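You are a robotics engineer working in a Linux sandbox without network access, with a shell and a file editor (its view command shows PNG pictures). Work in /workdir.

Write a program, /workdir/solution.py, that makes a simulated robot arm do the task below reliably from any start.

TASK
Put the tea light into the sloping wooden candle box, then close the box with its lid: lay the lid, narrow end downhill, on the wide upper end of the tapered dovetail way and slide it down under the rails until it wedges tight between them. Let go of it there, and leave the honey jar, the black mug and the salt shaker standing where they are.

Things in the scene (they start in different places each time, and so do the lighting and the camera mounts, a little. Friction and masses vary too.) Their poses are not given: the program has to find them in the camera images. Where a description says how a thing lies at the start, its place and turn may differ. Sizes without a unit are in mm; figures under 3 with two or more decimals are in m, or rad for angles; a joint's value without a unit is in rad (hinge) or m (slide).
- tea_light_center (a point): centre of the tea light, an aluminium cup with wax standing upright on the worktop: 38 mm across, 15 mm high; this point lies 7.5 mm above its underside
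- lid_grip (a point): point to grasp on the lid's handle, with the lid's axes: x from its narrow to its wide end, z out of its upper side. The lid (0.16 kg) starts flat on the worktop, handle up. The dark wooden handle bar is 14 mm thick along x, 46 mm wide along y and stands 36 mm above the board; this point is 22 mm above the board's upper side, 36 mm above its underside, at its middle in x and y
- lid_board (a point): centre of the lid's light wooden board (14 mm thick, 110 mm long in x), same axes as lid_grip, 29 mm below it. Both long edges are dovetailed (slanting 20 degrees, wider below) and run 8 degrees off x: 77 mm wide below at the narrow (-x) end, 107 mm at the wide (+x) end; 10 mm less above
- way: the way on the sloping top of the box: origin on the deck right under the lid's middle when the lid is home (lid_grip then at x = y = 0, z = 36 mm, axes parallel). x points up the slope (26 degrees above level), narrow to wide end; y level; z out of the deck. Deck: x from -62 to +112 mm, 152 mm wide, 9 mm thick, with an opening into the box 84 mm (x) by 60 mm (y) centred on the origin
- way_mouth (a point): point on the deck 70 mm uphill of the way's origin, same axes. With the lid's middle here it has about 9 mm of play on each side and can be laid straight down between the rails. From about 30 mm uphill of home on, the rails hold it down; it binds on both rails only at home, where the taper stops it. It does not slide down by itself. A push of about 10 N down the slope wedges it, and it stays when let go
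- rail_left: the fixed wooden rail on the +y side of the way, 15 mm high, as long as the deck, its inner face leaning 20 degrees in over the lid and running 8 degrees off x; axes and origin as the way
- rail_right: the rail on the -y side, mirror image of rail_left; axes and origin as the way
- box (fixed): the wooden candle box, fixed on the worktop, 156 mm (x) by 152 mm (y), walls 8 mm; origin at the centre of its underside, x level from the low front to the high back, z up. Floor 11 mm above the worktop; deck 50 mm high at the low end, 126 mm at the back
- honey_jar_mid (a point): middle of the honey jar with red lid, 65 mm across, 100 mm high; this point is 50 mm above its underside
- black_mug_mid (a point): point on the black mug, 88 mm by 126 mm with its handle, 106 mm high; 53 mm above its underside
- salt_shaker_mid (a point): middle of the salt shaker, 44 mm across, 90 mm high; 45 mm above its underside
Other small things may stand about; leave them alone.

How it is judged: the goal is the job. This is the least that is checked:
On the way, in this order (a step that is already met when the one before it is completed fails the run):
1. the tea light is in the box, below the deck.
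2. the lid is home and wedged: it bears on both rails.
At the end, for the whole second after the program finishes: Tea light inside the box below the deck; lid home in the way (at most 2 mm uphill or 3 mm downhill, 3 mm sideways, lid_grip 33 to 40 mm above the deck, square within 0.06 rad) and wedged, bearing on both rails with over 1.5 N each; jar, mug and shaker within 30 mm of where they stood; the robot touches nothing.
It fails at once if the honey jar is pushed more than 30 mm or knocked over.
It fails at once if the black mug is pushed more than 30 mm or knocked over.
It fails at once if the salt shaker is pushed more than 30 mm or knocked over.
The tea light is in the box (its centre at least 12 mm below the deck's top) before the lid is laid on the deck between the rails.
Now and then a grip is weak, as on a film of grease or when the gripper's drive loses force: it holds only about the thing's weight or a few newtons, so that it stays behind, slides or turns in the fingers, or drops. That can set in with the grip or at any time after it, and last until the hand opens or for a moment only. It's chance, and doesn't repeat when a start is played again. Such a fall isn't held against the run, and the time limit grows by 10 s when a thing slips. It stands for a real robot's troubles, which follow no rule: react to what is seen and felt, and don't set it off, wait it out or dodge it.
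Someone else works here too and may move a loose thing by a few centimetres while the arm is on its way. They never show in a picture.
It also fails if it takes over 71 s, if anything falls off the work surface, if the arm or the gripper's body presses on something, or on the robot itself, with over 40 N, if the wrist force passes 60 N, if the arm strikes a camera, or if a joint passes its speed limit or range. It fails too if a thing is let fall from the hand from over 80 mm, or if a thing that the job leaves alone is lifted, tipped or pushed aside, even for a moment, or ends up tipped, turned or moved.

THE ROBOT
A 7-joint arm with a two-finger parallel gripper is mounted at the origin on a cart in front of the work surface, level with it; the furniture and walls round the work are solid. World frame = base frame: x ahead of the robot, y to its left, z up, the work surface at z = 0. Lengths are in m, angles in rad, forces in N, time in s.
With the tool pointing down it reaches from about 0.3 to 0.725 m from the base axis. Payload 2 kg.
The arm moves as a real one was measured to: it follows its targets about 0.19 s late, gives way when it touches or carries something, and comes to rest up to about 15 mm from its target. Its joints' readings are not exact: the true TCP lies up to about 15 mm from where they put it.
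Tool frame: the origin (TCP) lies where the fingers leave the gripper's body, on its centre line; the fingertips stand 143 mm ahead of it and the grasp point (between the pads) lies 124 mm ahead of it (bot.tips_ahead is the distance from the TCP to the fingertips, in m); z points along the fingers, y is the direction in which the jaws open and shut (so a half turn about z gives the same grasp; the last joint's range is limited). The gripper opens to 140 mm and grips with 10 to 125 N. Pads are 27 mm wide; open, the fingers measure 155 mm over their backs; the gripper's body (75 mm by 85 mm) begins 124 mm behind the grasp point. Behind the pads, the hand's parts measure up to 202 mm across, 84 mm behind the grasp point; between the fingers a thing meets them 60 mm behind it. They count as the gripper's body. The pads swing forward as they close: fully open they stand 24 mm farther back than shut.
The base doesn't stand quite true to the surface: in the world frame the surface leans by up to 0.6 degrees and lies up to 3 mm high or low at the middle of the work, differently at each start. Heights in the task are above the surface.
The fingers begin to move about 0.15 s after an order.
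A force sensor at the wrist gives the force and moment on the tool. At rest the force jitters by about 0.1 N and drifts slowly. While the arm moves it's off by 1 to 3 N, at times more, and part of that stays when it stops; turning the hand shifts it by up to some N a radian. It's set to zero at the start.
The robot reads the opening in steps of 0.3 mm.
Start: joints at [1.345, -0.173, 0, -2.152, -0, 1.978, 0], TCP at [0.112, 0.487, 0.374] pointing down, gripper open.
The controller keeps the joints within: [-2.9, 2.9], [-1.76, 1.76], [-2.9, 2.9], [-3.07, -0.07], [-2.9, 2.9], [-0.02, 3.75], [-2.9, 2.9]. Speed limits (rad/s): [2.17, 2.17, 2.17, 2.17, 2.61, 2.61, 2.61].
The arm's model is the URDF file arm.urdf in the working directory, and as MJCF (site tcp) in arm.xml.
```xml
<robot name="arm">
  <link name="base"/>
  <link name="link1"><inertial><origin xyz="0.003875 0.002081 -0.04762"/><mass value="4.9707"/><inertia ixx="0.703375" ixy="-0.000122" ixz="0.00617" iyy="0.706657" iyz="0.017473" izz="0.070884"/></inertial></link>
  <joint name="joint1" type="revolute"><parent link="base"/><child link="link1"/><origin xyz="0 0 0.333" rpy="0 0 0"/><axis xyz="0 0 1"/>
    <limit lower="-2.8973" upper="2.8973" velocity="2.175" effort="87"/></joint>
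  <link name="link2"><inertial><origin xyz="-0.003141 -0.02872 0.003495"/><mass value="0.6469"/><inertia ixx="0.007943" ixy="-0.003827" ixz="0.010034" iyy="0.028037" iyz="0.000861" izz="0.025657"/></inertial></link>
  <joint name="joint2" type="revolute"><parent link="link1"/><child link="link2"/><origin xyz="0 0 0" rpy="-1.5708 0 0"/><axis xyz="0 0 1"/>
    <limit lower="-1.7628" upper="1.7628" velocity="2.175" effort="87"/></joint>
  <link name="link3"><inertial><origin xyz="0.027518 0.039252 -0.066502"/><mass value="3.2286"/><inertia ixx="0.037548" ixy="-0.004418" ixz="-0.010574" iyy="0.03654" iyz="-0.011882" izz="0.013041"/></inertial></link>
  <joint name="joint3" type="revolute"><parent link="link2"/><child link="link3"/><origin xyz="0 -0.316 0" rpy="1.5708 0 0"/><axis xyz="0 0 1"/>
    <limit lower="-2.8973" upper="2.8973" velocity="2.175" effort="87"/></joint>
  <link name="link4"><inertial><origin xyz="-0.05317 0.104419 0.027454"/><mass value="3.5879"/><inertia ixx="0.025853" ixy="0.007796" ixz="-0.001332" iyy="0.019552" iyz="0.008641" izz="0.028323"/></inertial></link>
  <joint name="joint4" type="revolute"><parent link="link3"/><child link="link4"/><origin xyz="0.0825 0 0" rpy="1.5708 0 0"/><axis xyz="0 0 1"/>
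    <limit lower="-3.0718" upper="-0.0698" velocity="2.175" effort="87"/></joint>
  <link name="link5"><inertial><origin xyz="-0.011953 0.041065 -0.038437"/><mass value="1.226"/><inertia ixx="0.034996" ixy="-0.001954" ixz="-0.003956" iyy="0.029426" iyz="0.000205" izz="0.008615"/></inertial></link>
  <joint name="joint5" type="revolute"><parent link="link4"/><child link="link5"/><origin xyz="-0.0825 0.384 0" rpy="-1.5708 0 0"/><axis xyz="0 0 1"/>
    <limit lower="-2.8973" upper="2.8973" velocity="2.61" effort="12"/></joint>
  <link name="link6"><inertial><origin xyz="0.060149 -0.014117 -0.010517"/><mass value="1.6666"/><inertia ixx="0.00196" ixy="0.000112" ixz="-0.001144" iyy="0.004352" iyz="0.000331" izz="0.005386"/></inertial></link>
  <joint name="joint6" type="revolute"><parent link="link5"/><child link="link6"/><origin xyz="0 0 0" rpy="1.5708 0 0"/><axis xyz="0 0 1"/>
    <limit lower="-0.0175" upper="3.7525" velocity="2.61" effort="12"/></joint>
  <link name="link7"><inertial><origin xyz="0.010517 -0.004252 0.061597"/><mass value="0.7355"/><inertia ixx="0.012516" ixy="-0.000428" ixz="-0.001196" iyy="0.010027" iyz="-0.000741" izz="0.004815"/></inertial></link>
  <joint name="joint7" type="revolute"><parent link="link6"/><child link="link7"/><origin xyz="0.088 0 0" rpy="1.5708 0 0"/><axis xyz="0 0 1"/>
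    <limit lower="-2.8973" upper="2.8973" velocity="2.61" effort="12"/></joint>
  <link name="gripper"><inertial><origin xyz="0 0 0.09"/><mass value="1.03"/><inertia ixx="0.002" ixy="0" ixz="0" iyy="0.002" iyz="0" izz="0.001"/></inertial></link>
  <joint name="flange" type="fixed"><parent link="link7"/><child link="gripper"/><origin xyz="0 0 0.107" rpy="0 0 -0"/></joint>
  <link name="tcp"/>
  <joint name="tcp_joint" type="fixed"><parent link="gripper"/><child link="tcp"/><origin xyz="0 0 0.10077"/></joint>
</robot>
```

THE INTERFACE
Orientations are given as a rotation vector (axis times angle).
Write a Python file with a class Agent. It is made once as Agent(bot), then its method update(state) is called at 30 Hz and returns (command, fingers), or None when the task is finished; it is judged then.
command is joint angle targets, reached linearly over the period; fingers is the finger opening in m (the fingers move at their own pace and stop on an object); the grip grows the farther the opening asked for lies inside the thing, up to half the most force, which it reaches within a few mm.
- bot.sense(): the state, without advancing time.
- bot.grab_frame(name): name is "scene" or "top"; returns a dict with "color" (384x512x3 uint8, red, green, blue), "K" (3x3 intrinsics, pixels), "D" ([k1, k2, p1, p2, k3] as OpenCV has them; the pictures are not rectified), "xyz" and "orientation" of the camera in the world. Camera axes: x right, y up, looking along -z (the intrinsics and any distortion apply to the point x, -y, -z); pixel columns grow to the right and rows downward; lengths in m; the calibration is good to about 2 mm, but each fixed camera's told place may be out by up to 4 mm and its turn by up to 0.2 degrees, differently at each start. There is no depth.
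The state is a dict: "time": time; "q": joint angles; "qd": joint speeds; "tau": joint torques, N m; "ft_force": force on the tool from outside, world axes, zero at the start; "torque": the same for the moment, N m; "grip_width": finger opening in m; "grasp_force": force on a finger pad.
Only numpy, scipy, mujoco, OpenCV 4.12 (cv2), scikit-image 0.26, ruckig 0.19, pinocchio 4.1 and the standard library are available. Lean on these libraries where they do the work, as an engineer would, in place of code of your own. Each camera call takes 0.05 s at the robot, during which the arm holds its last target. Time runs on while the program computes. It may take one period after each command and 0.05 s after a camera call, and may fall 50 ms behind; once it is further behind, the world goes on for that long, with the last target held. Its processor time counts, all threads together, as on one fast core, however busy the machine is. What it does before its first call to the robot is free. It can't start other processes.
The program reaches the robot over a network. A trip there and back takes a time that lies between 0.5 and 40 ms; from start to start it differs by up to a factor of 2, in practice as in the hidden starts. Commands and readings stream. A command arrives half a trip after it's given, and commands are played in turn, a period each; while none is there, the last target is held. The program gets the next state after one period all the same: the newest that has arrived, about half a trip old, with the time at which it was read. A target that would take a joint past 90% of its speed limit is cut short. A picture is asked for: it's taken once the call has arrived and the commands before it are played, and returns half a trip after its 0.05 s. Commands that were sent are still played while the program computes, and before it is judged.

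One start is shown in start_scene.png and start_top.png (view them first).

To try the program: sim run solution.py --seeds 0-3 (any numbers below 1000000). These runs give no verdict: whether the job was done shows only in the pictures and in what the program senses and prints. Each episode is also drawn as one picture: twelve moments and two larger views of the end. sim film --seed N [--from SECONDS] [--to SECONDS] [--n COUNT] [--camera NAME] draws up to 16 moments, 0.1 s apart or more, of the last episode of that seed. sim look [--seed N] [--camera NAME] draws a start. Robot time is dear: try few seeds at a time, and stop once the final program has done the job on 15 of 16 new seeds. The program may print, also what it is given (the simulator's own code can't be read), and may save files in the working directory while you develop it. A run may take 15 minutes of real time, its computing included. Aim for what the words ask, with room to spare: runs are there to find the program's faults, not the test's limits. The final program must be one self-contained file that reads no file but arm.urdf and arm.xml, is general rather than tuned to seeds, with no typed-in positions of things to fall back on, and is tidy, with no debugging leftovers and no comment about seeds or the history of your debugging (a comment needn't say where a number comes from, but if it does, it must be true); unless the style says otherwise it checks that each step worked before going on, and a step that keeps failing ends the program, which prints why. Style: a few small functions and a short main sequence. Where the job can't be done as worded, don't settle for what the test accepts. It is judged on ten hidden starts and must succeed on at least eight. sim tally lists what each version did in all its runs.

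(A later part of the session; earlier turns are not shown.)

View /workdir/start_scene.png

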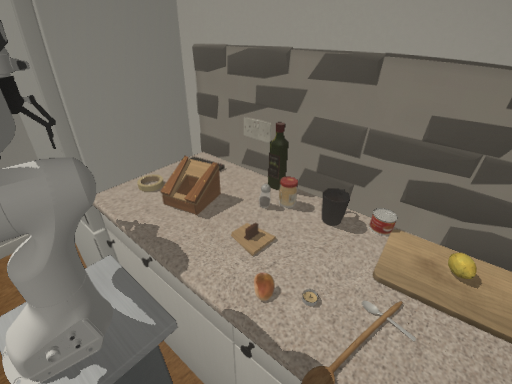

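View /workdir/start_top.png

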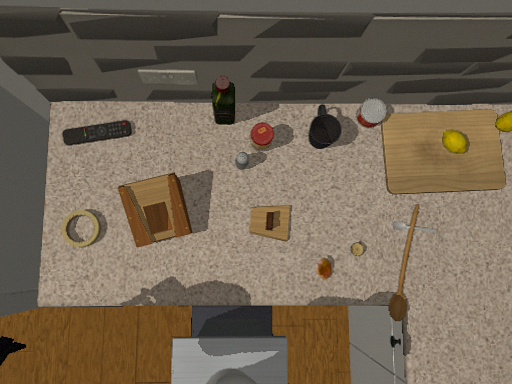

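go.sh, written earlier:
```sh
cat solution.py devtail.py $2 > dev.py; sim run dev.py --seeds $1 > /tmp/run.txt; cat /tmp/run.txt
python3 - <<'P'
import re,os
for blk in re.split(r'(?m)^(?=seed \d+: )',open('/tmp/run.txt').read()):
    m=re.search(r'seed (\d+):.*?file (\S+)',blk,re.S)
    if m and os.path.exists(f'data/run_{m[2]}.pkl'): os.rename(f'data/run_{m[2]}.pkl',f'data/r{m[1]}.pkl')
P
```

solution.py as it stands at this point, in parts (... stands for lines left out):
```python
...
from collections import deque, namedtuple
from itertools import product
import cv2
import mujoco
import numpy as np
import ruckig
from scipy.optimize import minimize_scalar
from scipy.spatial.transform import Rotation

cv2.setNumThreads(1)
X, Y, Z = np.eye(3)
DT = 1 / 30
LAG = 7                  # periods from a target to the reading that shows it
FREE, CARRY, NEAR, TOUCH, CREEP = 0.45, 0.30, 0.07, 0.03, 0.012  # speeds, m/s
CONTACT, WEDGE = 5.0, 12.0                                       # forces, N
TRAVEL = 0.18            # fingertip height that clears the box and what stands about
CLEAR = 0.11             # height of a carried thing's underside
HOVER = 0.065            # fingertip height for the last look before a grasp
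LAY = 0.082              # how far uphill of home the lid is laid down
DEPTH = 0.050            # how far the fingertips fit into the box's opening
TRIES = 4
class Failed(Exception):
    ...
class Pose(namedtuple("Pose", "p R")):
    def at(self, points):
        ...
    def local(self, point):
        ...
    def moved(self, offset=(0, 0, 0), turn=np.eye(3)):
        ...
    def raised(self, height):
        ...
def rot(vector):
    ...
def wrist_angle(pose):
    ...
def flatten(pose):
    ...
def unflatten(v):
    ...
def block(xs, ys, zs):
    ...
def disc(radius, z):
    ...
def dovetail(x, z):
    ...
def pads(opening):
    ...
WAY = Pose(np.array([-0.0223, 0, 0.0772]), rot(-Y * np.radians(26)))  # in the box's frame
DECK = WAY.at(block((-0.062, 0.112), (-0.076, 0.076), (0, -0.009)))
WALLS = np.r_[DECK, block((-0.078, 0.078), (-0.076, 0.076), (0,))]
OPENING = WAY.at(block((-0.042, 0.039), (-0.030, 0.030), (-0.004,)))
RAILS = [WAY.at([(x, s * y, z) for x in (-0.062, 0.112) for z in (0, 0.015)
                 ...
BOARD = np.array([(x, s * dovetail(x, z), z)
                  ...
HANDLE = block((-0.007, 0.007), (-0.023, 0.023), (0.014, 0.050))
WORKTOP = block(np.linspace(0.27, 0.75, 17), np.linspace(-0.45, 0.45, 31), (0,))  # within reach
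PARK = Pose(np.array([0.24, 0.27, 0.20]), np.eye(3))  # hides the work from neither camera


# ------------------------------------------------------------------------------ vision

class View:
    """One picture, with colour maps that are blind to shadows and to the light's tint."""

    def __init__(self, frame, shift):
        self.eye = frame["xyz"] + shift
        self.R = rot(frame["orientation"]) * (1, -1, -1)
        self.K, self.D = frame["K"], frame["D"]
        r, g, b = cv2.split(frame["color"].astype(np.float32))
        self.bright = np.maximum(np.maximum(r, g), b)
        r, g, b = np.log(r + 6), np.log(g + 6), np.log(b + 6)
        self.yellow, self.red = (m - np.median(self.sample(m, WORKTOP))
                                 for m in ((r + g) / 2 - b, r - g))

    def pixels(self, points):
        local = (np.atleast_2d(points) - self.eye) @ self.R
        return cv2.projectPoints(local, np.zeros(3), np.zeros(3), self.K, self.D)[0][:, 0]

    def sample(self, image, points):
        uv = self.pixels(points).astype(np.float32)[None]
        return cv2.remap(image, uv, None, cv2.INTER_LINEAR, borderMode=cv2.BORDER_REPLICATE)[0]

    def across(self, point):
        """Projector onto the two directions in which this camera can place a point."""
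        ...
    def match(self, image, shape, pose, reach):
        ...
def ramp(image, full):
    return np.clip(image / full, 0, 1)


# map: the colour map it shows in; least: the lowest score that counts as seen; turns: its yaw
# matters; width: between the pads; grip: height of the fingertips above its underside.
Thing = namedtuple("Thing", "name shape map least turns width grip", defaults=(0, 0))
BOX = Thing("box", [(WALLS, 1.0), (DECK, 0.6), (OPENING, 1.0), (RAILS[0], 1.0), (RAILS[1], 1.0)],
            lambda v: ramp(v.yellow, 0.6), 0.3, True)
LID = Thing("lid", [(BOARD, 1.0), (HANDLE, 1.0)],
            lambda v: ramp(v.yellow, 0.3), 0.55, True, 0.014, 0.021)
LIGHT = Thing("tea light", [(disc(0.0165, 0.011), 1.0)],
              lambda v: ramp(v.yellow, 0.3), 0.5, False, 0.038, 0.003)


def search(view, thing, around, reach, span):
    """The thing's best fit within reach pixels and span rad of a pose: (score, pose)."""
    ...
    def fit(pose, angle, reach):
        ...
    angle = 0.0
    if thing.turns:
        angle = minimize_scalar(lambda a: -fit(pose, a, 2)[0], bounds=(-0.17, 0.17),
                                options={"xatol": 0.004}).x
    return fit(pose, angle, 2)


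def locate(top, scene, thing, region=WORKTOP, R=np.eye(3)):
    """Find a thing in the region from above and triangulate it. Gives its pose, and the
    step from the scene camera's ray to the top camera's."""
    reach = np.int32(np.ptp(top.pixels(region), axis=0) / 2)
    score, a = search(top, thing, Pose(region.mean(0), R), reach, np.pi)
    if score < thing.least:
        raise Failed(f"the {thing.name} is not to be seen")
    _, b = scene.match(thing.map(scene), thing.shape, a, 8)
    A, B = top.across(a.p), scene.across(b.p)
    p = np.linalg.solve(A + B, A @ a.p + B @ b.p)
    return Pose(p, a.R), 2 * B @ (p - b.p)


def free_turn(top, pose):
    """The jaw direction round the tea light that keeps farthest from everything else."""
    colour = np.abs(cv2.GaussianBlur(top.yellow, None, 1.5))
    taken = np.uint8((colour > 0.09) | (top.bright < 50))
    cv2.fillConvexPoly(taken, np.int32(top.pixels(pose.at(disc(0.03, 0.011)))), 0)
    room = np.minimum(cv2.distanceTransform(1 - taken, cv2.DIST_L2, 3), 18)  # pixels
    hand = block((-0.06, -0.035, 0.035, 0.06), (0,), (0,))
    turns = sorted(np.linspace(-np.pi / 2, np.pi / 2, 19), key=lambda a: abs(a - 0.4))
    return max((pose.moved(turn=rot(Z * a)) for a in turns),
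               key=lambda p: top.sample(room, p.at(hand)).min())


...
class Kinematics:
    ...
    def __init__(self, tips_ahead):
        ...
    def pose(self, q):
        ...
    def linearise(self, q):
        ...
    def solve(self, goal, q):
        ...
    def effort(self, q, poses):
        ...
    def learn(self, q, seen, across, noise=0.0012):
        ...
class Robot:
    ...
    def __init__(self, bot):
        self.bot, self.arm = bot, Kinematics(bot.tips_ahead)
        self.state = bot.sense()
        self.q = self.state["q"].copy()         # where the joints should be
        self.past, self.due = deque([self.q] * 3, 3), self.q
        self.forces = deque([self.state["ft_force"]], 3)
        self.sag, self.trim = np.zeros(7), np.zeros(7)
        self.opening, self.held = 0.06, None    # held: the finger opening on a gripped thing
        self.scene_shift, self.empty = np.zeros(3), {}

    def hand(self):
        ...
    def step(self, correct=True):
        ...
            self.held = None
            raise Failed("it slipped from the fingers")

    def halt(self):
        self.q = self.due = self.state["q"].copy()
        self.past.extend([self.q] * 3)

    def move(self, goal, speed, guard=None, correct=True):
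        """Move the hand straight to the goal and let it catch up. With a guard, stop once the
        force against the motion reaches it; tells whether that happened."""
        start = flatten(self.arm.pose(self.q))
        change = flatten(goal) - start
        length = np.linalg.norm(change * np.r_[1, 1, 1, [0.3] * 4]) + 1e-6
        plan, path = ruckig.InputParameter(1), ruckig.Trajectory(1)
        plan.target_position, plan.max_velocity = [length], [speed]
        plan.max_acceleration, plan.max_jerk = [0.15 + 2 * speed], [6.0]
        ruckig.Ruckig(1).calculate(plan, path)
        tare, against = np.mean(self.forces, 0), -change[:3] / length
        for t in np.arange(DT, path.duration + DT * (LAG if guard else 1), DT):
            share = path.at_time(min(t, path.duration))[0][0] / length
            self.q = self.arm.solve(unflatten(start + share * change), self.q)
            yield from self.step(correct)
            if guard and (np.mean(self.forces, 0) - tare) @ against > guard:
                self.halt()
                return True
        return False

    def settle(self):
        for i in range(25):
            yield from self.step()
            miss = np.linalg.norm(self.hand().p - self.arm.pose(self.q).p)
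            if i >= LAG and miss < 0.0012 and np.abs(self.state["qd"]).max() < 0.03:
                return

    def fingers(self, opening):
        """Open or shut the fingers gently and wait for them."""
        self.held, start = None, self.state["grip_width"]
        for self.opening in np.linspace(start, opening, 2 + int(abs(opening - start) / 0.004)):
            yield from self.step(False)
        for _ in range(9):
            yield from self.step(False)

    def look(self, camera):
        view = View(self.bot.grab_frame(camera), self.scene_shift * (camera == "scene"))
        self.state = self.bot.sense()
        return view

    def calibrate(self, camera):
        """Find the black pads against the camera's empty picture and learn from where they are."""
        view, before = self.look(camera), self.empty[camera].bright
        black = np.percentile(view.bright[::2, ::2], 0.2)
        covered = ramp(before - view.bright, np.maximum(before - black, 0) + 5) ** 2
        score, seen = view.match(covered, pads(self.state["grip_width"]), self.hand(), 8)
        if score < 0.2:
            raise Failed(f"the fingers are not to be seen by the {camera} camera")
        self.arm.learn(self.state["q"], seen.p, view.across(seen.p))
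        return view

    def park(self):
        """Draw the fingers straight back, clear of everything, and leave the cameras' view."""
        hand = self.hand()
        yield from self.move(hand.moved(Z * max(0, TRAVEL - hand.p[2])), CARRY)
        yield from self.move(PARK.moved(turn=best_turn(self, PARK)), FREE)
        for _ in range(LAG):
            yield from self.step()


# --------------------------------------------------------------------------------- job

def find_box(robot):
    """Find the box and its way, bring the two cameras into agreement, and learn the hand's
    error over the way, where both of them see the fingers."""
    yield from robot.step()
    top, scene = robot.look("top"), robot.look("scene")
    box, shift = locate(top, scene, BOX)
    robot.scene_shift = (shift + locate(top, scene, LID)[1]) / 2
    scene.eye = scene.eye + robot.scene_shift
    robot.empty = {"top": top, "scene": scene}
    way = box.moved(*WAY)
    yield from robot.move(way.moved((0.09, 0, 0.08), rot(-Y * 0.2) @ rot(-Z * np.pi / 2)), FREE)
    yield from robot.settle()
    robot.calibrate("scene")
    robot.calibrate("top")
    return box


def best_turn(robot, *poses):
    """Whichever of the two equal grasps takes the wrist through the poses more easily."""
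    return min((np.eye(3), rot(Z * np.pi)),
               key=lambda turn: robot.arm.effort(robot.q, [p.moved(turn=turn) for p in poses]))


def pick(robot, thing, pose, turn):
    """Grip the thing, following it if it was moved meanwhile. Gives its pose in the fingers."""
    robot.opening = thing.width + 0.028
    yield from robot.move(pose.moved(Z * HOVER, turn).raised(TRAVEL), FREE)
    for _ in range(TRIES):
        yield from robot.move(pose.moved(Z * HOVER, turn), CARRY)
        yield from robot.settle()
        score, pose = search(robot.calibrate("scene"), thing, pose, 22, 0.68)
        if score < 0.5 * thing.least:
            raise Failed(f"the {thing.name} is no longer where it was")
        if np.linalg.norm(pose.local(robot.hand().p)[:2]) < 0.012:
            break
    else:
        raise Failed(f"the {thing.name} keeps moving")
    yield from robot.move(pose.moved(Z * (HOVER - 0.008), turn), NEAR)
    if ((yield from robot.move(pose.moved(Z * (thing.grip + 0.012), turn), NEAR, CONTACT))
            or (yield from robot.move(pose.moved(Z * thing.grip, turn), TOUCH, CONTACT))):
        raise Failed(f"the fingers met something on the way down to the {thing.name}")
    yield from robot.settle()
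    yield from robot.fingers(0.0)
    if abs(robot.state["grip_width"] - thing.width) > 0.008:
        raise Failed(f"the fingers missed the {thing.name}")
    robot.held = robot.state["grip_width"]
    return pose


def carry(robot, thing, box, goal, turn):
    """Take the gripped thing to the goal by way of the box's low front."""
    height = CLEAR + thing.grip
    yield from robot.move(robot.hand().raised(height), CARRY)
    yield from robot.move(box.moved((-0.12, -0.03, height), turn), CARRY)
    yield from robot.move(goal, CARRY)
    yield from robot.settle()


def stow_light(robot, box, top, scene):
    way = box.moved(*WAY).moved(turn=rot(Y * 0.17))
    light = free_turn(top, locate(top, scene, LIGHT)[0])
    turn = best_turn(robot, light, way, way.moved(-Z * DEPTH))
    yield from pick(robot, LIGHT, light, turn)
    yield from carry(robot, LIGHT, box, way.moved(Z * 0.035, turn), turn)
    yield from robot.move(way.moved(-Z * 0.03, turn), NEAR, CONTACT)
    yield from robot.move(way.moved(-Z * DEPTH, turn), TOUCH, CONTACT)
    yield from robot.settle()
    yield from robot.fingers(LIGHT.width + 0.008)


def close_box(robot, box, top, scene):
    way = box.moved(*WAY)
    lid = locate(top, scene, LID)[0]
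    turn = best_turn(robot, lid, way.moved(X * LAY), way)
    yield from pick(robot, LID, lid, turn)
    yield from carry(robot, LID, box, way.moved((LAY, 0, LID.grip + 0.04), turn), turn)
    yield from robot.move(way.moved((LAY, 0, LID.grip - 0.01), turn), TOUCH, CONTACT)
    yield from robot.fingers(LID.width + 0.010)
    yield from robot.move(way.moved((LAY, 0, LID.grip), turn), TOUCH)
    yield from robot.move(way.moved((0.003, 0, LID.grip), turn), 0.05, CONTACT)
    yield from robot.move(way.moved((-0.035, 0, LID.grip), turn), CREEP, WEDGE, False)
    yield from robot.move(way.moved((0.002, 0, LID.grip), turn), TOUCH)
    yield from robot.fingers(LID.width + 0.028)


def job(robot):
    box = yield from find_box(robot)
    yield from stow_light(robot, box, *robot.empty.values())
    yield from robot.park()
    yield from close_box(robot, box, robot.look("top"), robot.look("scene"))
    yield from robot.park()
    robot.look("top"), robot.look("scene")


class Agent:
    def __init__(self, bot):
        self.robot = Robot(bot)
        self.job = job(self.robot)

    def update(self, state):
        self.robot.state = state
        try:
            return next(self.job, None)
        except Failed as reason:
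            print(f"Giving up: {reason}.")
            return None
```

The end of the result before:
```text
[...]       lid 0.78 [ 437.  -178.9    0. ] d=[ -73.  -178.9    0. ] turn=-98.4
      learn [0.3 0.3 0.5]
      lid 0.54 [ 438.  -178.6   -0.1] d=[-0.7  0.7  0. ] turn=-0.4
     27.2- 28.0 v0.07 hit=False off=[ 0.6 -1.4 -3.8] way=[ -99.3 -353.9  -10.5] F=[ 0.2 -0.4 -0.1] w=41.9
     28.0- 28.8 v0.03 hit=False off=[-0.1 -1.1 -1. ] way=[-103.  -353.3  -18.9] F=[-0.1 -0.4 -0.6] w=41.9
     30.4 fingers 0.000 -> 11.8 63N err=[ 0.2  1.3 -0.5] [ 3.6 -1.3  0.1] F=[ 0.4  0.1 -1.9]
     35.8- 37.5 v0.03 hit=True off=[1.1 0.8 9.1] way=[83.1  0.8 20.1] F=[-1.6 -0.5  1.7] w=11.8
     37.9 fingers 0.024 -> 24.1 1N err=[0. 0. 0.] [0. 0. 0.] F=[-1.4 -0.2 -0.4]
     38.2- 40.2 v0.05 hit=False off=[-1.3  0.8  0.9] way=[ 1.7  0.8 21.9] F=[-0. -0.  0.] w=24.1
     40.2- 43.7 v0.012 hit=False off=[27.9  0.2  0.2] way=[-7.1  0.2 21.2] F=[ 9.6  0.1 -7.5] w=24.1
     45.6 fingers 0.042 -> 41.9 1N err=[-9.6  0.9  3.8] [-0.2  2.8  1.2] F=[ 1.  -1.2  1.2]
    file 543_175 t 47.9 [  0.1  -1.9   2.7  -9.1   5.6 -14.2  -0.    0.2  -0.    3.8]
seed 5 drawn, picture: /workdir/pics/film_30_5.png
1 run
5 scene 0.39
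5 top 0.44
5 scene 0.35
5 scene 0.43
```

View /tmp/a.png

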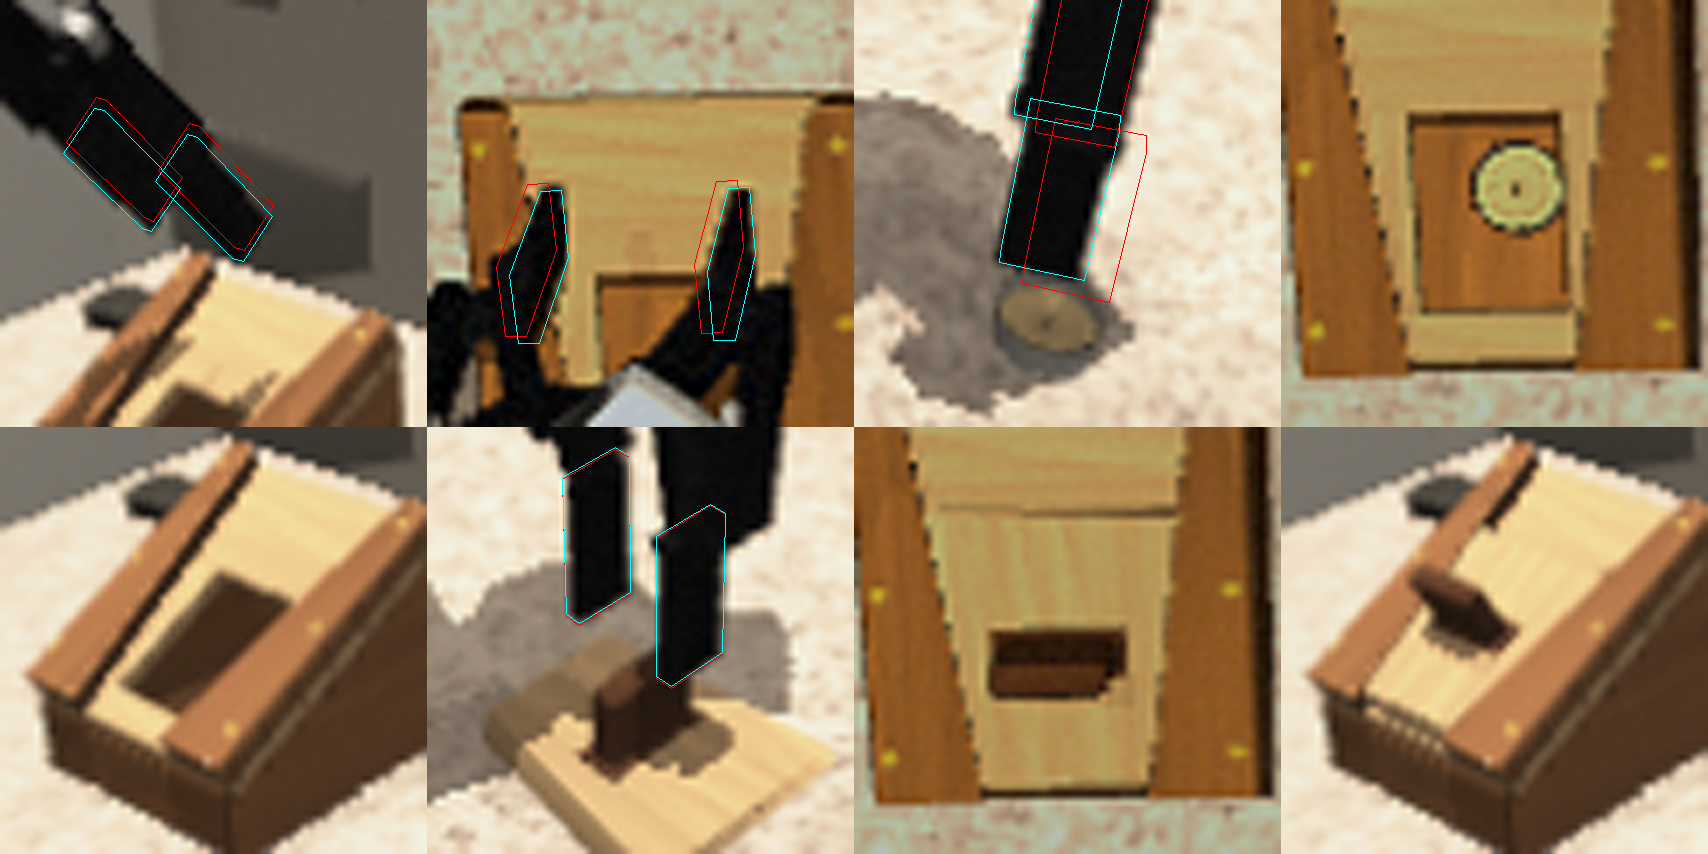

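```bash
cd /workdir; cat > t6.py <<'E'
from solution import *
import pickle
np.set_printoptions(suppress=True,precision=1,linewidth=200)
maps={'red':lambda v:v.red/.2,'dark':lambda v:-np.log(v.bright+6),'mix':lambda v:v.red*3-.4*np.log(v.bright+6)}
E={k:[] for k in maps}
for s in range(24):
    f,_=pickle.load(open(f'data/s{s}.pkl','rb'));T,S=View(f['top'],0),View(f['scene'],0)
    L,_=locate(T,S,LID)
    for k,m in maps.items():
        th=Thing('h',[(HANDLE,1.)],m,0,True)
        sc,a=search(T,th,L,6,.34);sb,b=S.match(m(S),th.shape,Pose(a.p,L.R),8)
        A, B = T.across(a.p), S.across(b.p);p = np.linalg.solve(A + B, A @ a.p + B @ b.p)
        E[k].append(np.r_[sc*10,sb*10,L.local(p)*1e3,np.degrees(Rotation.from_matrix(L.R.T@a.R).as_rotvec()[2])])
for k in E: e=np.array(E[k]);print(k,e.mean(0),e.std(0),e.min(0),e.max(0))
d=pickle.load(open('data/r5.pkl','rb'));way=Pose(*d['box']).moved(*WAY)
T,S=[View(f,sh*(n=='scene')) for n,f,st,e,sh in d['shots'][-2:]]
for k,m in maps.items():
        th=Thing('h',[(HANDLE,1.)],m,0,True)
        sc,a=search(T,th,way.moved(X*.04),np.array([8,25]),.34);sb,b=S.match(m(S),th.shape,a,8)
        A, B = T.across(a.p), S.across(b.p);p = np.linalg.solve(A + B, A @ a.p + B @ b.p)
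        print(k,round(sc,2),round(sb,2),way.local(a.p)*1e3,way.local(b.p)*1e3,way.local(p)*1e3)
for st,q,r,h,g in d['log'][::4]:
    if 36.5<st['time']<46: print(round(st['time'],1),way.local(h[0])*1e3,st['ft_force']@way.R)
E
python3 t6.py
```

```text
red [10.3  5.5 -0.  -0.2 -3.  -0.2] [5.3 2.1 1.5 2.  3.6 1. ] [ 3.4  1.8 -2.6 -2.7 -5.8 -2.4] [25.3  9.   3.4  5.8 12.6  2.1]
dark [ 7.2  6.2 -0.3 -0.4 -3.8 -0.6] [1.5 0.9 0.8 0.8 1.1 1.9] [ 4.6  4.9 -2.8 -2.1 -6.4 -5. ] [ 9.8  7.9  1.1  1.1 -1.9  2.3]
mix [ 8.9  5.8 -0.1 -0.7 -3.6 -0.2] [3.5 1.6 1.  1.  1.1 1.1] [ 3.7  2.3 -1.9 -2.3 -5.7 -2.4] [17.9  8.3  2.1  1.2 -1.3  2.2]
red 1.24 0.62 [ 0.5 -1.9 -0. ] [-5.9 -1.2 -0. ] [-2.8  0.3 -3.6]
dark 0.83 0.73 [-0.9 -1.1 -0. ] [-6.1 -3.4 -0. ] [-3.5  0.4 -4.6]
mix 1.05 0.66 [ 0.5 -1.2 -0. ] [-6.4 -2.3 -0. ] [-3.  1. -5.]
36.6 [79.4 -0.1 42.1] [-1.5 -0.3 -1.9]
36.8 [79.6 -0.  39.7] [-1.4 -0.3 -1.8]
36.9 [80.3 -0.2 36.5] [-1.7 -0.3 -1.4]
37.0 [81.2 -0.3 31.9] [-1.2 -0.2 -1. ]
37.2 [81.5 -0.1 26.7] [-1.1 -0.3 -1.5]
37.3 [81.7  0.3 22.3] [-1.3 -0.2 -1.5]
37.4 [82.7  0.7 20.2] [-1.5 -0.5  1.3]
37.6 [83.8  1.  20. ] [-2.5 -1.1  4.4]
37.7 [84.3  1.1 20.1] [-0.8 -0.3 -0.5]
37.8 [85.3  1.3 20.3] [-1.2 -0.1  0.2]
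38.0 [85.3  1.3 20.3] [-1.4 -0.6  0.3]
38.1 [85.3  1.3 20.3] [-1.2 -0.2  0.4]
38.2 [85.4  1.2 20.3] [-1.3 -0.4  0.4]
38.4 [85.3  1.3 20.3] [-1.4 -0.2  0.4]
38.5 [85.   1.2 20.1] [-0.2 -0.3  0.4]
38.6 [80.4 -0.3 18.3] [ 0.1 -0.   0.3]
38.8 [69.8 -2.5 15.9] [-0.7 -0.8 -0.1]
38.9 [61.3 -1.5 17.1] [-1.  -0.1 -0.8]
39.0 [55.5  0.1 20.4] [-1.  -0.2 -0.6]
39.2 [49.7  0.1 22.3] [-0.9 -0.4  0.2]
39.3 [42.4 -0.  21.9] [-0.5 -0.   0.5]
39.4 [34.8  0.4 20.9] [-0.3 -0.8  0.8]
39.6 [27.4  0.9 20.4] [-0.1  0.1  0.2]
39.7 [20.6  1.2 20.7] [-0.5  0.5  0.2]
39.8 [13.9  1.  21.1] [-0.6 -0.1 -0.1]
40.0 [ 7.1  0.9 21.4] [-0.6  0.   0.3]
40.1 [ 2.1  1.  21.6] [-0.8 -0.3 -0.3]
40.2 [ 2.   0.7 22.1] [-0.2 -0.2  0.1]
40.4 [ 2.5  0.2 22.2] [-1.  -0.1  0.4]
40.5 [ 2.5  0.2 22.3] [-0.3 -0.1  0.3]
40.6 [ 2.4  0.1 22.2] [-0.2 -0.2 -0. ]
40.8 [ 1.5 -0.1 21.9] [-0.1 -0.3  0.1]
40.9 [-0.1 -0.1 21.5] [-0.4 -0.1  0.4]
41.0 [-1.8  0.  21.3] [-0.2 -0.4  0.2]
41.2 [-3.4  0.1 21.2] [ 0.1 -0.  -0.1]
41.3 [-5.1  0.1 21.2] [-0.2 -0.2 -0.1]
41.4 [-6.6  0.1 21.3] [-0.2 -0.   0.2]
41.6 [-7.   0.1 21.4] [ 1.2 -0.4 -1.6]
41.7 [-7.   0.1 21.4] [ 1.2 -0.4 -1.2]
41.8 [-7.   0.1 21.4] [ 2.  -0.3 -1.5]
42.0 [-7.1  0.1 21.4] [ 2.6  0.  -1.9]
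42.1 [-7.1  0.1 21.4] [ 3.1 -0.1 -2.3]
42.2 [-7.1  0.1 21.3] [ 3.7 -0.1 -2.8]
42.4 [-7.1  0.1 21.3] [ 4.3 -0.3 -3.1]
42.5 [-7.1  0.1 21.3] [ 4.9 -0.1 -3.8]
42.6 [-7.1  0.1 21.3] [ 5.6 -0.1 -4. ]
42.8 [-7.   0.1 21.3] [ 5.9 -0.2 -4.5]
42.9 [-7.1  0.2 21.3] [ 6.5 -0.  -5.1]
43.0 [-7.1  0.2 21.3] [ 7.6 -0.1 -5.3]
43.2 [-7.1  0.2 21.2] [ 7.8 -0.1 -5.8]
43.3 [-7.1  0.2 21.2] [ 8.7 -0.  -6.3]
43.4 [-7.1  0.2 21.2] [ 9.4 -0.2 -7.1]
43.6 [-7.1  0.2 21.2] [ 9.4  0.2 -7.4]
43.7 [-7.1  0.2 21.2] [ 9.4  0.2 -7.4]
43.8 [-7.3  0.5 21.6] [ 14.2  -1.7 -11.1]
44.0 [-7.3  0.9 22.9] [ 14.8  -2.7 -12.2]
44.1 [-7.4  1.3 24.3] [ 15.4  -2.7 -12.2]
44.2 [-7.7  1.3 24.6] [ 19.4  -2.4 -13.4]
44.4 [-7.8  1.2 24.6] [ 18.8  -2.6 -11.5]
44.5 [-7.9  1.  24.6] [ 17.6  -2.  -12.7]
44.6 [-7.9  1.  24.7] [ 16.5  -1.5 -13.6]
44.8 [-7.8  1.  24.7] [ 14.4  -2.6 -10.5]
44.9 [-7.8  0.9 24.7] [11.9 -2.5 -7.3]
45.0 [-7.7  0.9 24.7] [ 8.6 -2.8 -4.1]
45.2 [-7.5  0.9 24.7] [ 5.9 -3.1  0. ]
45.3 [-7.6  1.  24.7] [ 2.2 -0.9  0.9]
45.4 [-14.7   4.1  22.5] [ 0.3 -0.4 -0.3]
45.6 [-16.4   5.5  21.7] [ 1.6 -1.3  0.7]
45.7 [-16.4   5.5  21.6] [ 1.5 -1.1  0.6]
45.8 [-15.9   4.2  21.4] [-0.2  0.2  0.2]
46.0 [-13.1   2.8  22.7] [-0.9 -0.1 -0.9]
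```

```bash
cd /workdir; python3 - <<'E'
s=open('solution.py').read()
s=s.replace("FREE, CARRY, NEAR, TOUCH, CREEP = 0.45, 0.30, 0.07, 0.03, 0.012  # speeds, m/s\nCONTACT, WEDGE = 5.0, 12.0                                       # forces, N",
"FREE, CARRY, NEAR, TOUCH = 0.45, 0.33, 0.06, 0.03  # speeds, m/s\nCONTACT, WEDGE = 5.0, 12.0                         # forces, N")
# view keeps the first picture
s=s.replace('''    def __init__(self, frame, shift):
        self.eye''','''    def __init__(self, frame, shift, first=None):
        self.first = first or self  # this camera's picture from before the job began
        self.eye''')
s=s.replace('''    def sample(self''','''    def covered(self):
        """Map of what has turned black since the first picture."""
        black = np.percentile(self.bright[::2, ::2], 0.2)
        before = self.first.bright
        return ramp(before - self.bright, np.maximum(before - black, 0) + 5) ** 2

    def sample(self''')
s=s.replace('''True, 0.014, 0.021)
''','''True, 0.014, 0.023)
LID_HANDLE = Thing("lid's handle", [(HANDLE, 1.0)],
                   lambda v: 3 * v.red - 0.4 * np.log(v.bright + 6), 0.3, True)
''')
a=s.index('def locate(');b=s.index('def free_turn(')
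s=s[:a]+'''def locate(top, scene, thing):
    """Find a thing on the worktop from above and triangulate it. Gives its pose, and the
    step from the scene camera's ray to the top camera's."""
    reach = np.int32(np.ptp(top.pixels(WORKTOP), axis=0) / 2)
    score, a = search(top, thing, Pose(WORKTOP.mean(0), np.eye(3)), reach, np.pi)
    if score < thing.least:
        raise Failed(f"the {thing.name} is not to be seen on the worktop")
    _, b = scene.match(thing.map(scene), thing.shape, a, 8)
    A, B = top.across(a.p), scene.across(b.p)
    p = np.linalg.solve(A + B, A @ a.p + B @ b.p)
    return Pose(p, a.R), 2 * B @ (p - b.p)


def light_in_box(top, box):
    """Whether a patch of the red-brown floor, seen through the opening, has turned pale."""
    paler = top.first.yellow + top.first.red - top.yellow - top.red
    window = box.moved(*WAY).at(block(np.linspace(-0.03, 0.03, 9), np.linspace(-0.02, 0.02, 7), (0,)))
    return top.sample(cv2.GaussianBlur(paler, None, 2.5), window).max() > 0.12


def lid_on_box(top, way):
    """The lid's pose if its handle shows over the way, else None."""
    middle = way.moved(X * 0.04)
    reach = np.int32(np.ptp(top.pixels(middle.at(block((-0.07, 0.07), (-0.02, 0.02), (0,)))), axis=0) / 2)
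    score, pose = search(top, LID_HANDLE, middle, reach, 0.34)
    before, _ = top.match(LID_HANDLE.map(top.first), LID_HANDLE.shape, pose, 1)
    return pose if score - before > LID_HANDLE.least else None


'''+s[b:]
s=s.replace("self.scene_shift, self.empty = np.zeros(3), {}","self.scene_shift, self.first = np.zeros(3), {}")
s=s.replace("[0.15 + 2 * speed], [6.0]","[0.2 + 3 * speed], [8.0]")
s=s.replace('''    def settle(self):
        for i in range(25):
            yield from self.step()
            miss = np.linalg.norm(self.hand().p - self.arm.pose(self.q).p)
            if i >= LAG and miss < 0.0012 and np.abs(self.state["qd"]).max() < 0.03:
                return
''','''    def press(self, frame, tare, end):
        """Push along the frame's -x with the wedging force, bearing down a little and yielding
        sideways. Tells whether the force was reached before the hand passed x = end."""
        for _ in range(int(5 / DT)):
            felt = (np.mean(self.forces, 0) - tare) @ frame.R
            if felt[0] > WEDGE or frame.local(self.hand().p)[0] < end:
                break
            velocity = 0.0035 * np.clip(felt - (WEDGE + 5, 0, 2), -7, 7)
            target = self.arm.pose(self.q)
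            self.q = self.arm.solve(Pose(target.p + frame.R @ velocity * DT, target.R), self.q)
            yield from self.step(False)
        return felt[0] > WEDGE

    def settle(self):
        for _ in range(25):
            yield from self.step()
            miss = np.linalg.norm(self.hand().p - self.arm.pose(self.q).p)
            if miss < 0.0015 and np.abs(self.state["qd"]).max() < 0.03:
                return
''')
a=s.index('    def look(self');b=s.index('class Agent')
s=s[:a]+'''    def look(self, camera):
        shift = self.scene_shift * (camera == "scene")
        view = View(self.bot.grab_frame(camera), shift, self.first.get(camera))
        self.first[camera], self.state = view.first, self.bot.sense()
        return view

    def calibrate(self, camera):
        """Take a picture and learn from where the pads are in it."""
        view = self.look(camera)
        score, seen = view.match(view.covered(), pads(self.state["grip_width"]), self.hand(), 8)
        if score < 0.15:
            raise Failed(f"the fingers are not to be seen by the {camera} camera")
        self.arm.learn(self.state["q"], seen.p, view.across(seen.p))
        return view

    def best_turn(self, *poses):
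        """Whichever of the two equal grasps takes the wrist through the poses more easily."""
        return min((np.eye(3), rot(Z * np.pi)),
                   key=lambda turn: self.arm.effort(self.q, [p.moved(turn=turn) for p in poses]))

    def park(self):
        """Draw the fingers straight back, clear of everything, and leave the cameras' view."""
        hand = self.hand()
        yield from self.move(hand.moved(Z * max(0, TRAVEL - hand.p[2])), CARRY)
        yield from self.move(PARK.moved(turn=self.best_turn(PARK)), FREE)


# --------------------------------------------------------------------------------- job

def find_box(robot):
    """Find the box, bring the two cameras into agreement, and learn the hand's error over
    the way, leaning so that both cameras see both pads."""
    top, scene = robot.look("top"), robot.look("scene")
    box, shift = locate(top, scene, BOX)
    robot.scene_shift = (shift + locate(top, scene, LID)[1]) / 2
    lean = rot(-Y * 0.2) @ rot(-Z * np.pi / 2)
    yield from robot.move(box.moved(*WAY).moved((0.09, 0, 0.08), lean), FREE)
    yield from robot.settle()
    robot.calibrate("scene")
    robot.calibrate("top")
    return box, top, scene


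def approach(robot, thing, pose, turn):
    """Hover over a thing on the worktop, following it if it was moved. Gives its pose."""
    robot.opening = thing.width + 0.028
    yield from robot.move(pose.moved(Z * HOVER, turn).raised(TRAVEL), FREE)
    for _ in range(TRIES):
        yield from robot.move(pose.moved(Z * HOVER, turn), CARRY)
        yield from robot.settle()
        score, pose = search(robot.calibrate("scene"), thing, pose, 22, 0.68)
        if score < 0.5 * thing.least:
            raise Failed(f"the {thing.name} is no longer where it was")
        if np.linalg.norm(pose.local(robot.hand().p)[:2]) < 0.015:
            return pose
    raise Failed(f"the {thing.name} keeps moving")


def grasp(robot, thing, pose, turn):
    yield from robot.move(pose.moved(Z * (HOVER - 0.008), turn), CARRY)
    yield from robot.move(pose.moved(Z * thing.grip, turn), NEAR, CONTACT)
    yield from robot.settle()
    if pose.local(robot.hand().p)[2] > thing.grip + 0.007:
        raise Failed(f"the fingers met something on the way down to the {thing.name}")
    yield from robot.fingers(0.0)
    if abs(robot.state["grip_width"] - thing.width) > 0.008:
        raise Failed(f"the fingers missed the {thing.name}")
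    robot.held = robot.state["grip_width"]


def carry(robot, thing, box, goal, turn):
    """Take the gripped thing to the goal by way of the box's low front."""
    height = CLEAR + thing.grip
    yield from robot.move(robot.hand().raised(height), CARRY)
    yield from robot.move(box.moved((-0.12, -0.03, height), turn), CARRY)
    yield from robot.move(goal, CARRY)
    yield from robot.settle()


def stow_light(robot, box, top, scene):
    """Lower the tea light through the opening, the fingers a little steeper than square to it."""
    hole = box.moved(*WAY).moved(turn=rot(Y * 0.17))
    light = free_turn(top, locate(top, scene, LIGHT)[0])
    turn = robot.best_turn(light, hole, hole.moved(-Z * DEPTH))
    light = yield from approach(robot, LIGHT, light, turn)
    yield from grasp(robot, LIGHT, light, turn)
    yield from carry(robot, LIGHT, box, hole.moved(Z * 0.035, turn), turn)
    yield from robot.move(hole.moved(-Z * DEPTH, turn), NEAR, CONTACT)
    if hole.local(robot.hand().p)[2] > -0.025:
        yield from carry(robot, LIGHT, box, light.moved(Z * CLEAR, turn), turn)
        yield from robot.move(light.moved(turn=turn), NEAR, CONTACT)
        robot.held = None
        raise Failed("the tea light caught on the deck and was put back")
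    yield from robot.fingers(LIGHT.width + 0.008)


def lay_lid(robot, box, turn):
    way = box.moved(*WAY)
    yield from carry(robot, LID, box, way.moved((LAY, 0, LID.grip + 0.035), turn), turn)
    yield from robot.move(way.moved((LAY, 0, LID.grip - 0.015), turn), TOUCH, CONTACT)
    if way.local(robot.hand().p)[2] > LID.grip + 0.008:
        robot.held = None
        raise Failed("the lid came down too high")


def wedge_lid(robot, way, turn):
    """Slide the lid home with the fingers loose round its handle, so that the rails square it."""
    yield from robot.fingers(LID.width + 0.010)
    tare = np.mean(robot.forces, 0)
    yield from robot.move(way.moved((0.002, 0, LID.grip), turn), NEAR, CONTACT)
    wedged = yield from robot.press(way, tare, -0.016)
    robot.halt()
    yield from robot.move(robot.hand().moved(turn @ X * 0.006), NEAR, correct=False)
    if not wedged:
        raise Failed("the lid did not wedge")
    yield from robot.fingers(LID.width + 0.024)


def close_box(robot, box, top, scene):
    """Fetch the lid from the worktop, or from the box if an earlier try left it there."""
    way = box.moved(*WAY)
    lid = lid_on_box(top, way)
    if lid:
        turn = robot.best_turn(lid, way)
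        robot.opening = LID.width + 0.028
        yield from robot.move(lid.moved(Z * 0.11, turn), FREE)
        yield from grasp(robot, LID, lid, turn)
        under_rails = yield from robot.move(robot.hand().moved(Z * 0.035), TOUCH, 8.0)
    else:
        lid = locate(top, scene, LID)[0]
        turn = robot.best_turn(lid, way.moved(X * LAY), way)
        lid = yield from approach(robot, LID, lid, turn)
        yield from grasp(robot, LID, lid, turn)
        under_rails = False
    if not under_rails:
        yield from lay_lid(robot, box, turn)
    yield from wedge_lid(robot, way, turn)


def lid_is_home(top, box):
    way = box.moved(*WAY)
    lid = lid_on_box(top, way)
    return lid is not None and np.abs(way.local(lid.p)).max() < 0.004


def achieve(robot, box, views, step, seen, must_be_felt):
    """Try a step until fresh pictures show its result. Gives those pictures."""
    for _ in range(TRIES):
        trouble = None
        try:
            yield from step(robot, box, *views)
        except Failed as reason:
            if robot.held:
                raise
            trouble = reason
            robot.halt()
            yield from robot.fingers(max(robot.opening, robot.state["grip_width"] + 0.012))
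        yield from robot.park()
        views = robot.look("top"), robot.look("scene")
        if seen(views[0], box) and not (trouble and must_be_felt):
            return views
        print(f"{step.__name__}: {trouble or 'the result is not to be seen'}.")
    raise Failed(f"{step.__name__} failed {TRIES} times")


def job(robot):
    box, *views = yield from find_box(robot)
    views = yield from achieve(robot, box, views, stow_light, light_in_box, must_be_felt=False)
    yield from achieve(robot, box, views, close_box, lid_is_home, must_be_felt=True)
    print("The tea light is in the box and the lid is wedged home.")


'''+s[b:]
s=s.replace("    def move(self, goal, speed, guard=None, correct=True):\n        \"\"\"Move the hand straight to the goal and let it catch up. With a guard, stop once the\n        force against the motion reaches it; tells whether that happened.\"\"\"",
"    def move(self, goal, speed, guard=None, correct=True):\n        \"\"\"Move the hand straight to the goal. With a guard, stop once the force against the\n        motion reaches it; tells whether that happened.\"\"\"")
open('solution.py','w').write(s)
E
cat >> devtail.py <<'E'
_press=Robot.press
def press(self,frame,tare,end):
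    t=self.state['time'];r=yield from _press(self,frame,tare,end)
    print(f"{t:5.1f}-{self.state['time']:5.1f} press {r} way={frame.local(self.hand().p)*1e3} F={(np.mean(self.forces,0)-tare)@frame.R} w={self.state['grip_width']*1e3:.1f}");return r
Robot.press=press
_lob=lid_on_box
def lid_on_box(top,way):
    r=_lob(top,way);print('  on box:',r and way.local(r.p)*1e3);return r
E
sed -i 's/if a or k:/if a:/' devtail.py
bash go.sh 0-3
```

```text
seed 0: ran (39.4 s, 0.29 s of it while the program computed)
  peaks (forces smoothed over 0.04 s; joint_speed as a share of its limit): {'wrist_N': 13.05, 'joint_speed': 0.6}
  printed:
      box 0.72 [616.4 124.4   0. ] d=[106.4 124.4   0. ] turn=-8.2
      lid 0.78 [ 485.  -319.8    0. ] d=[ -25.  -319.8    0. ] turn=4.4
      learn [ 0.8 -2.6 -3.5]
      learn [-1.8 -0.  -0.4]
      tea light 0.72 [ 480.9 -162.9    0. ] d=[ -29.1 -162.9    0. ] turn=0.0
      learn [-3.   5.9  1.8]
      tea light 0.45 [ 481.9 -162.5    1.1] d=[ 1.3 -0.4  0. ] turn=0.0
      7.2-  8.5 v0.06 hit=False off=[ 0.5 -0.3 -2.1] way=[ -97.4 -302.8  -42.2] F=[ 0.6 -1.1 -0.2] w=66.0
     10.1 fingers 0.000 -> 33.4 62N err=[-0.1  0.1 -1.3] [ 0.4 -0.1  0.1] F=[-0.1 -1.7  0.2]
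     13.8- 15.6 v0.06 hit=False off=[-0.5 -0.2 -1.3] way=[ -8.2   0.2 -50.7] F=[ 0.2 -1.7 -0.6] w=33.4
     16.1 fingers 0.046 -> 45.9 0N err=[-0.5 -0.2 -1.3] [ 0.1 -0.2 -0.1] F=[-0.4 -1.5 -0.1]
      lid's handle 0.35 [625.9 114.2  99.6] d=[-1.5 -8.4  0. ] turn=0.8
      on box: None
      lid 0.78 [ 485.  -319.8    0. ] d=[ -25.  -319.8    0. ] turn=4.4
      learn [-0.7  0.3 -0.5]
      lid 0.41 [ 485.  -319.9   -0.9] d=[0. 0. 0.] turn=-0.3
     22.5- 23.5 v0.06 hit=False off=[ 0.7 -0.1 -3.3] way=[ -67.2 -458.2  -38.3] F=[ 0.4 -1.8  0.2] w=41.9
     25.0 fingers 0.000 -> 11.8 63N err=[-1.5  1.3 -0.2] [ 2.8  2.7 -0.1] F=[-0.1 -1.5 -0.7]
     29.5- 31.0 v0.03 hit=True off=[ 2.1 -0.  11.5] way=[79.9  0.  19.5] F=[-8.9 -3.6 20.7] w=11.8
     31.4 fingers 0.024 -> 24.1 0N err=[0. 0. 0.] [0. 0. 0.] F=[-0.6 -1.6 -0.8]
     31.4- 33.2 v0.06 hit=False off=[-0.1 -0.1  1.4] way=[ 2.1  0.1 24.4] F=[ 0.3 -1.4  0.1] w=24.1
     33.2- 35.1 press True way=[-5.1  0.1 21.9] F=[12.1 -0.8 -0.1] w=24.1
     35.9 fingers 0.038 -> 37.9 0N err=[3.9 0.1 1. ] [-2.9  6.5 -2.2] F=[-0.4 -1.6  0.3]
      lid's handle 0.72 [594.3 125.1  83.6] d=[-38.   -2.1  -0. ] turn=-1.3
      on box: [ 2.  -2.1 -0. ]
    The tea light is in the box and the lid is wedged home.
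    file 615_124 t 37.9 [ -2.6   1.   -1.8  -4.1   3.4 -11.4  -0.    0.7   2.8   2.5]
seed 1: ran (39.09 s, 0.37 s of it while the program computed)
  peaks (forces smoothed over 0.04 s; joint_speed as a share of its limit): {'wrist_N': 12.37, 'joint_speed': 0.64}
  printed:
      box 0.73 [574.8 134.7   0. ] d=[ 64.8 134.7   0. ] turn=21.4
      lid 0.81 [ 566.  -313.7    0. ] d=[  56.  -313.7    0. ] turn=-85.5
      learn [-9.2  4.9 -5.8]
      learn [-1.8 -3.  -0.7]
      tea light 0.72 [573.3 -96.2   0. ] d=[ 63.3 -96.2   0. ] turn=0.0
      learn [-2.6  4.1  0.6]
      tea light 0.49 [572.7 -97.2   0.1] d=[-2.4  2.7  0. ] turn=0.0
      7.1-  8.4 v0.06 hit=False off=[ 1.  -0.1 -2.7] way=[ -94.  -211.8  -39.5] F=[-0.8  1.3 -0.2] w=66.0
      9.9 fingers 0.000 -> 33.4 62N err=[-0.6  0.5 -1.1] [1.7 1.5 0. ] F=[-0.9  0.9 -0.1]
     13.0- 14.9 v0.06 hit=False off=[-1.1  0.7 -1.2] way=[ -7.6  -0.7 -50.7] F=[-0.5  0.8 -0.2] w=33.4
     15.3 fingers 0.046 -> 45.9 0N err=[-1.1  0.7 -1.2] [ 1.2 -0.5  0.8] F=[-0.8  0.6 -0.4]
      lid's handle 0.49 [588.  132.8  92.7] d=[-4.3 -3.2 -0. ] turn=-1.4
      on box: None
      lid 0.80 [ 566.7 -313.8    0. ] d=[  56.7 -313.8    0. ] turn=-85.5
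      learn [-1.3  0.6 -1.2]
      lid 0.60 [ 566.6 -313.7   -2.9] d=[-0.6 -0.4  0. ] turn=-0.3
     22.1- 23.1 v0.06 hit=False off=[-0.   0.2 -1.4] way=[-161.3 -411.2   13.7] F=[ 0.3  1.2 -0.2] w=41.9
     23.8 fingers 0.000 -> 11.8 63N err=[-0.1  0.1 -1.3] [ 1.3  0.1 -0.4] F=[-0.1  0.8 -0.1]
     29.0- 30.6 v0.03 hit=True off=[-0.2 -0.1 12.7] way=[82.2  0.1 20.7] F=[-2.3  0.9  2.7] w=11.8
     31.0 fingers 0.024 -> 24.1 0N err=[0. 0. 0.] [0. 0. 0.] F=[-2.   0.3 -0.6]
     31.0- 32.8 v0.06 hit=False off=[ 0.5 -0.1  0.9] way=[ 1.5  0.1 23.9] F=[-0.7  1.  -0. ] w=24.1
     32.8- 34.7 press True way=[-7.6 -0.9 20.7] F=[12.1 -0.1 -2.1] w=24.1
     35.5 fingers 0.038 -> 37.9 0N err=[2.9 0.5 1.4] [4.1 9.4 8. ] F=[-1.   0.4 -0.3]
      lid's handle 0.86 [555.6 126.5  76.9] d=[-40.5   2.7   0. ] turn=-0.2
      on box: [-0.5  2.7  0. ]
    The tea light is in the box and the lid is wedged home.
    file 578_132 t 37.6 [ -0.5   4.7   4.1 -10.    7.2  -4.5  -0.   -2.8   3.8   3.6]
seed 2: ran (40.23 s, 0.29 s of it while the program computed)
  peaks (forces smoothed over 0.04 s; joint_speed as a share of its limit): {'wrist_N': 11.19, 'joint_speed': 0.73}; upsets: ['tea_light was moved 19 mm at 4.4 s']
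  printed:
      box 0.66 [576.5 192.7   0. ] d=[ 66.5 192.7   0. ] turn=-5.8
      lid 0.83 [ 443.1 -203.8    0. ] d=[ -66.9 -203.8    0. ] turn=23.6
      learn [ 0.3 -1.9 -3.5]
      learn [-0.6 -0.6 -0.2]
      tea light 0.76 [574.7 -51.6   0. ] d=[ 64.7 -51.6   0. ] turn=0.0
      learn [-3.   4.1  0.8]
      tea light 0.49 [591.1 -59.7  -1.5] d=[ 18.2 -10.    0. ] turn=0.0
      learn [-0.5  0.7 -0. ]
      tea light 0.53 [591.7 -60.4  -1.5] d=[ 0.6 -0.7  0. ] turn=0.0
      8.2-  9.6 v0.06 hit=False off=[ 1.5  0.8 -2.7] way=[  22.6 -252.3 -100.9] F=[-2.9  0.2  1.8] w=66.0
     11.1 fingers 0.000 -> 33.1 63N err=[-0.8  0.1 -1.2] [ 0.9  2.1 -0.9] F=[-0.2 -0.1 -0.1]
     14.8- 16.7 v0.06 hit=False off=[-0.8 -0.6 -0.9] way=[ -7.9   0.6 -50.3] F=[-0.9 -0.  -0.4] w=33.1
     17.1 fingers 0.046 -> 45.9 0N err=[-0.8 -0.6 -0.9] [-0.  -0.2 -0.2] F=[-0.5  0.2 -0. ]
      lid's handle 0.37 [587.1 183.7  97.5] d=[ 0.7 -8.9  0. ] turn=1.2
      on box: None
      lid 0.83 [ 443.1 -203.8    0. ] d=[ -66.9 -203.8    0. ] turn=23.9
      learn [-0.5  1.4  0.5]
      lid 0.62 [ 443.4 -204.3   -2.9] d=[0. 0. 0.] turn=-0.3
     24.6- 25.6 v0.06 hit=False off=[-1.1 -0.4 -0.9] way=[ -87.5 -410.3  -24.6] F=[-0.2 -0.1  0.2] w=41.9
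     26.4 fingers 0.000 -> 11.8 61N err=[-0.8 -0.3 -0.9] [1.4 2.5 0.1] F=[ 0.  -0.3  0.7]
     30.6- 32.1 v0.03 hit=True off=[-1.  -0.4 12.5] way=[81.  -0.4 20.5] F=[-2.4 -0.6  2.8] w=11.8
     32.5 fingers 0.024 -> 24.1 0N err=[0. 0. 0.] [0. 0. 0.] F=[-1.   0.1 -0.8]
     32.5- 34.3 v0.06 hit=False off=[0.4 0.  1.1] way=[ 2.4  0.  24.1] F=[ 0.2 -0.   0.5] w=24.1
     34.3- 36.0 press True way=[-3.9  0.3 22.5] F=[12.  -0.7  0.2] w=24.1
     36.9 fingers 0.038 -> 37.9 0N err=[-4.   0.5  1.4] [ 3.  -6.2 -1.3] F=[-0. -0.  0.]
      lid's handle 0.96 [554.5 192.5  81.2] d=[-36.4  -3.4   0. ] turn=0.1
      on box: [ 3.6 -3.4  0. ]
    The tea light is in the box and the lid is wedged home.
    file 574_194 t 38.8 [ -1.4   1.   -0.7  -4.2   2.6 -10.3  -0.    1.    2.1   1.7]
seed 3: ran (41.39 s, 0.32 s of it while the program computed)
  peaks (forces smoothed over 0.04 s; joint_speed as a share of its limit): {'wrist_N': 11.53, 'joint_speed': 0.72}; upsets: ['tea_light was moved 25 mm at 3.9 s']
  printed:
      box 0.71 [587.6 112.    0. ] d=[ 77.6 112.    0. ] turn=10.1
      lid 0.81 [ 540.9 -237.4    0. ] d=[  30.9 -237.4    0. ] turn=-114.5
      learn [-2.3 -1.  -5.7]
      learn [-1.8 -4.4 -0.9]
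      tea light 0.72 [ 496.2 -137.4    0. ] d=[ -13.8 -137.4    0. ] turn=0.0
      learn [0.2 3.2 2.8]
      tea light 0.42 [ 484.8 -115.4   -0.8] d=[ 5.5 22.7 -0. ] turn=0.0
      learn [0.1 1.2 1.2]
      tea light 0.42 [ 484.8 -115.4   -0.8] d=[ 0. -0.  0.] turn=0.0
      8.3-  9.6 v0.06 hit=False off=[ 0.6  0.2 -2. ] way=[-140.2 -207.3  -17.6] F=[-0.3 -0.2 -0.4] w=66.0
     11.3 fingers 0.000 -> 33.1 62N err=[-0.6  0.8 -1. ] [ 1.5  0.3 -0.3] F=[-0.3 -0.2 -0.3]
     14.8- 16.6 v0.06 hit=False off=[-1.1 -0.1 -1.2] way=[ -7.5   0.1 -50.6] F=[-0.5 -0.3 -0.2] w=33.1
     17.1 fingers 0.046 -> 45.9 0N err=[-1.1 -0.1 -1.2] [ 0.8 -0.1 -0.1] F=[-0.3 -0.1 -0.1]
      lid's handle 0.44 [597.4 114.7  93.8] d=[-2.9 -0.1  0. ] turn=0.8
      on box: None
      lid 0.81 [ 540.9 -237.4    0. ] d=[  30.9 -237.4    0. ] turn=-114.4
      learn [-0.1  1.8  0.9]
      lid 0.52 [ 540.1 -236.5    0. ] d=[-0.3 -0.7 -0. ] turn=-0.3
     23.6- 24.6 v0.06 hit=False off=[ 0.1 -0.5 -2.2] way=[-101.4 -335.6  -13.6] F=[-0.4 -0.4 -0.6] w=41.9
     25.9 fingers 0.000 -> 11.5 62N err=[-0.   0.6 -1.3] [ 0.6 -0.5 -0.1] F=[ 0.  -0.2 -1.8]
     31.2- 32.6 v0.03 hit=True off=[-0.4 -0.3 17.2] way=[81.6 -0.3 25.2] F=[-3.1 -0.7  7.7] w=11.5
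     33.1 fingers 0.024 -> 24.1 0N err=[0. 0. 0.] [0. 0. 0.] F=[-0.8 -0.1 -0.3]
     33.1- 34.9 v0.06 hit=False off=[0.7 0.5 1.5] way=[ 2.7  0.5 24.5] F=[-0.3  0.  -0. ] w=24.1
     34.9- 37.1 press True way=[-3.7  0.1 21.6] F=[12.1 -0.1  0.2] w=24.1
     37.9 fingers 0.038 -> 37.9 0N err=[-2.9 -0.   1.5] [  1.1 -10.7  -2.2] F=[ 0.   0.  -0.3]
      lid's handle 0.91 [565.9 107.2  78. ] d=[-38.8  -2.   -0. ] turn=-0.2
      on box: [ 1.2 -2.  -0. ]
    The tea light is in the box and the lid is wedged home.
    file 586_113 t 39.9 [ -2.2  -1.8  -0.1  -7.8   8.5 -10.2   0.    0.2  -1.2   3.2]
seed 0 drawn, picture: /workdir/pics/film_34_0.png
seed 1 drawn, picture: /workdir/pics/film_34_1.png
seed 2 drawn, picture: /workdir/pics/film_34_2.png
seed 3 drawn, picture: /workdir/pics/film_34_3.png
4 run
```

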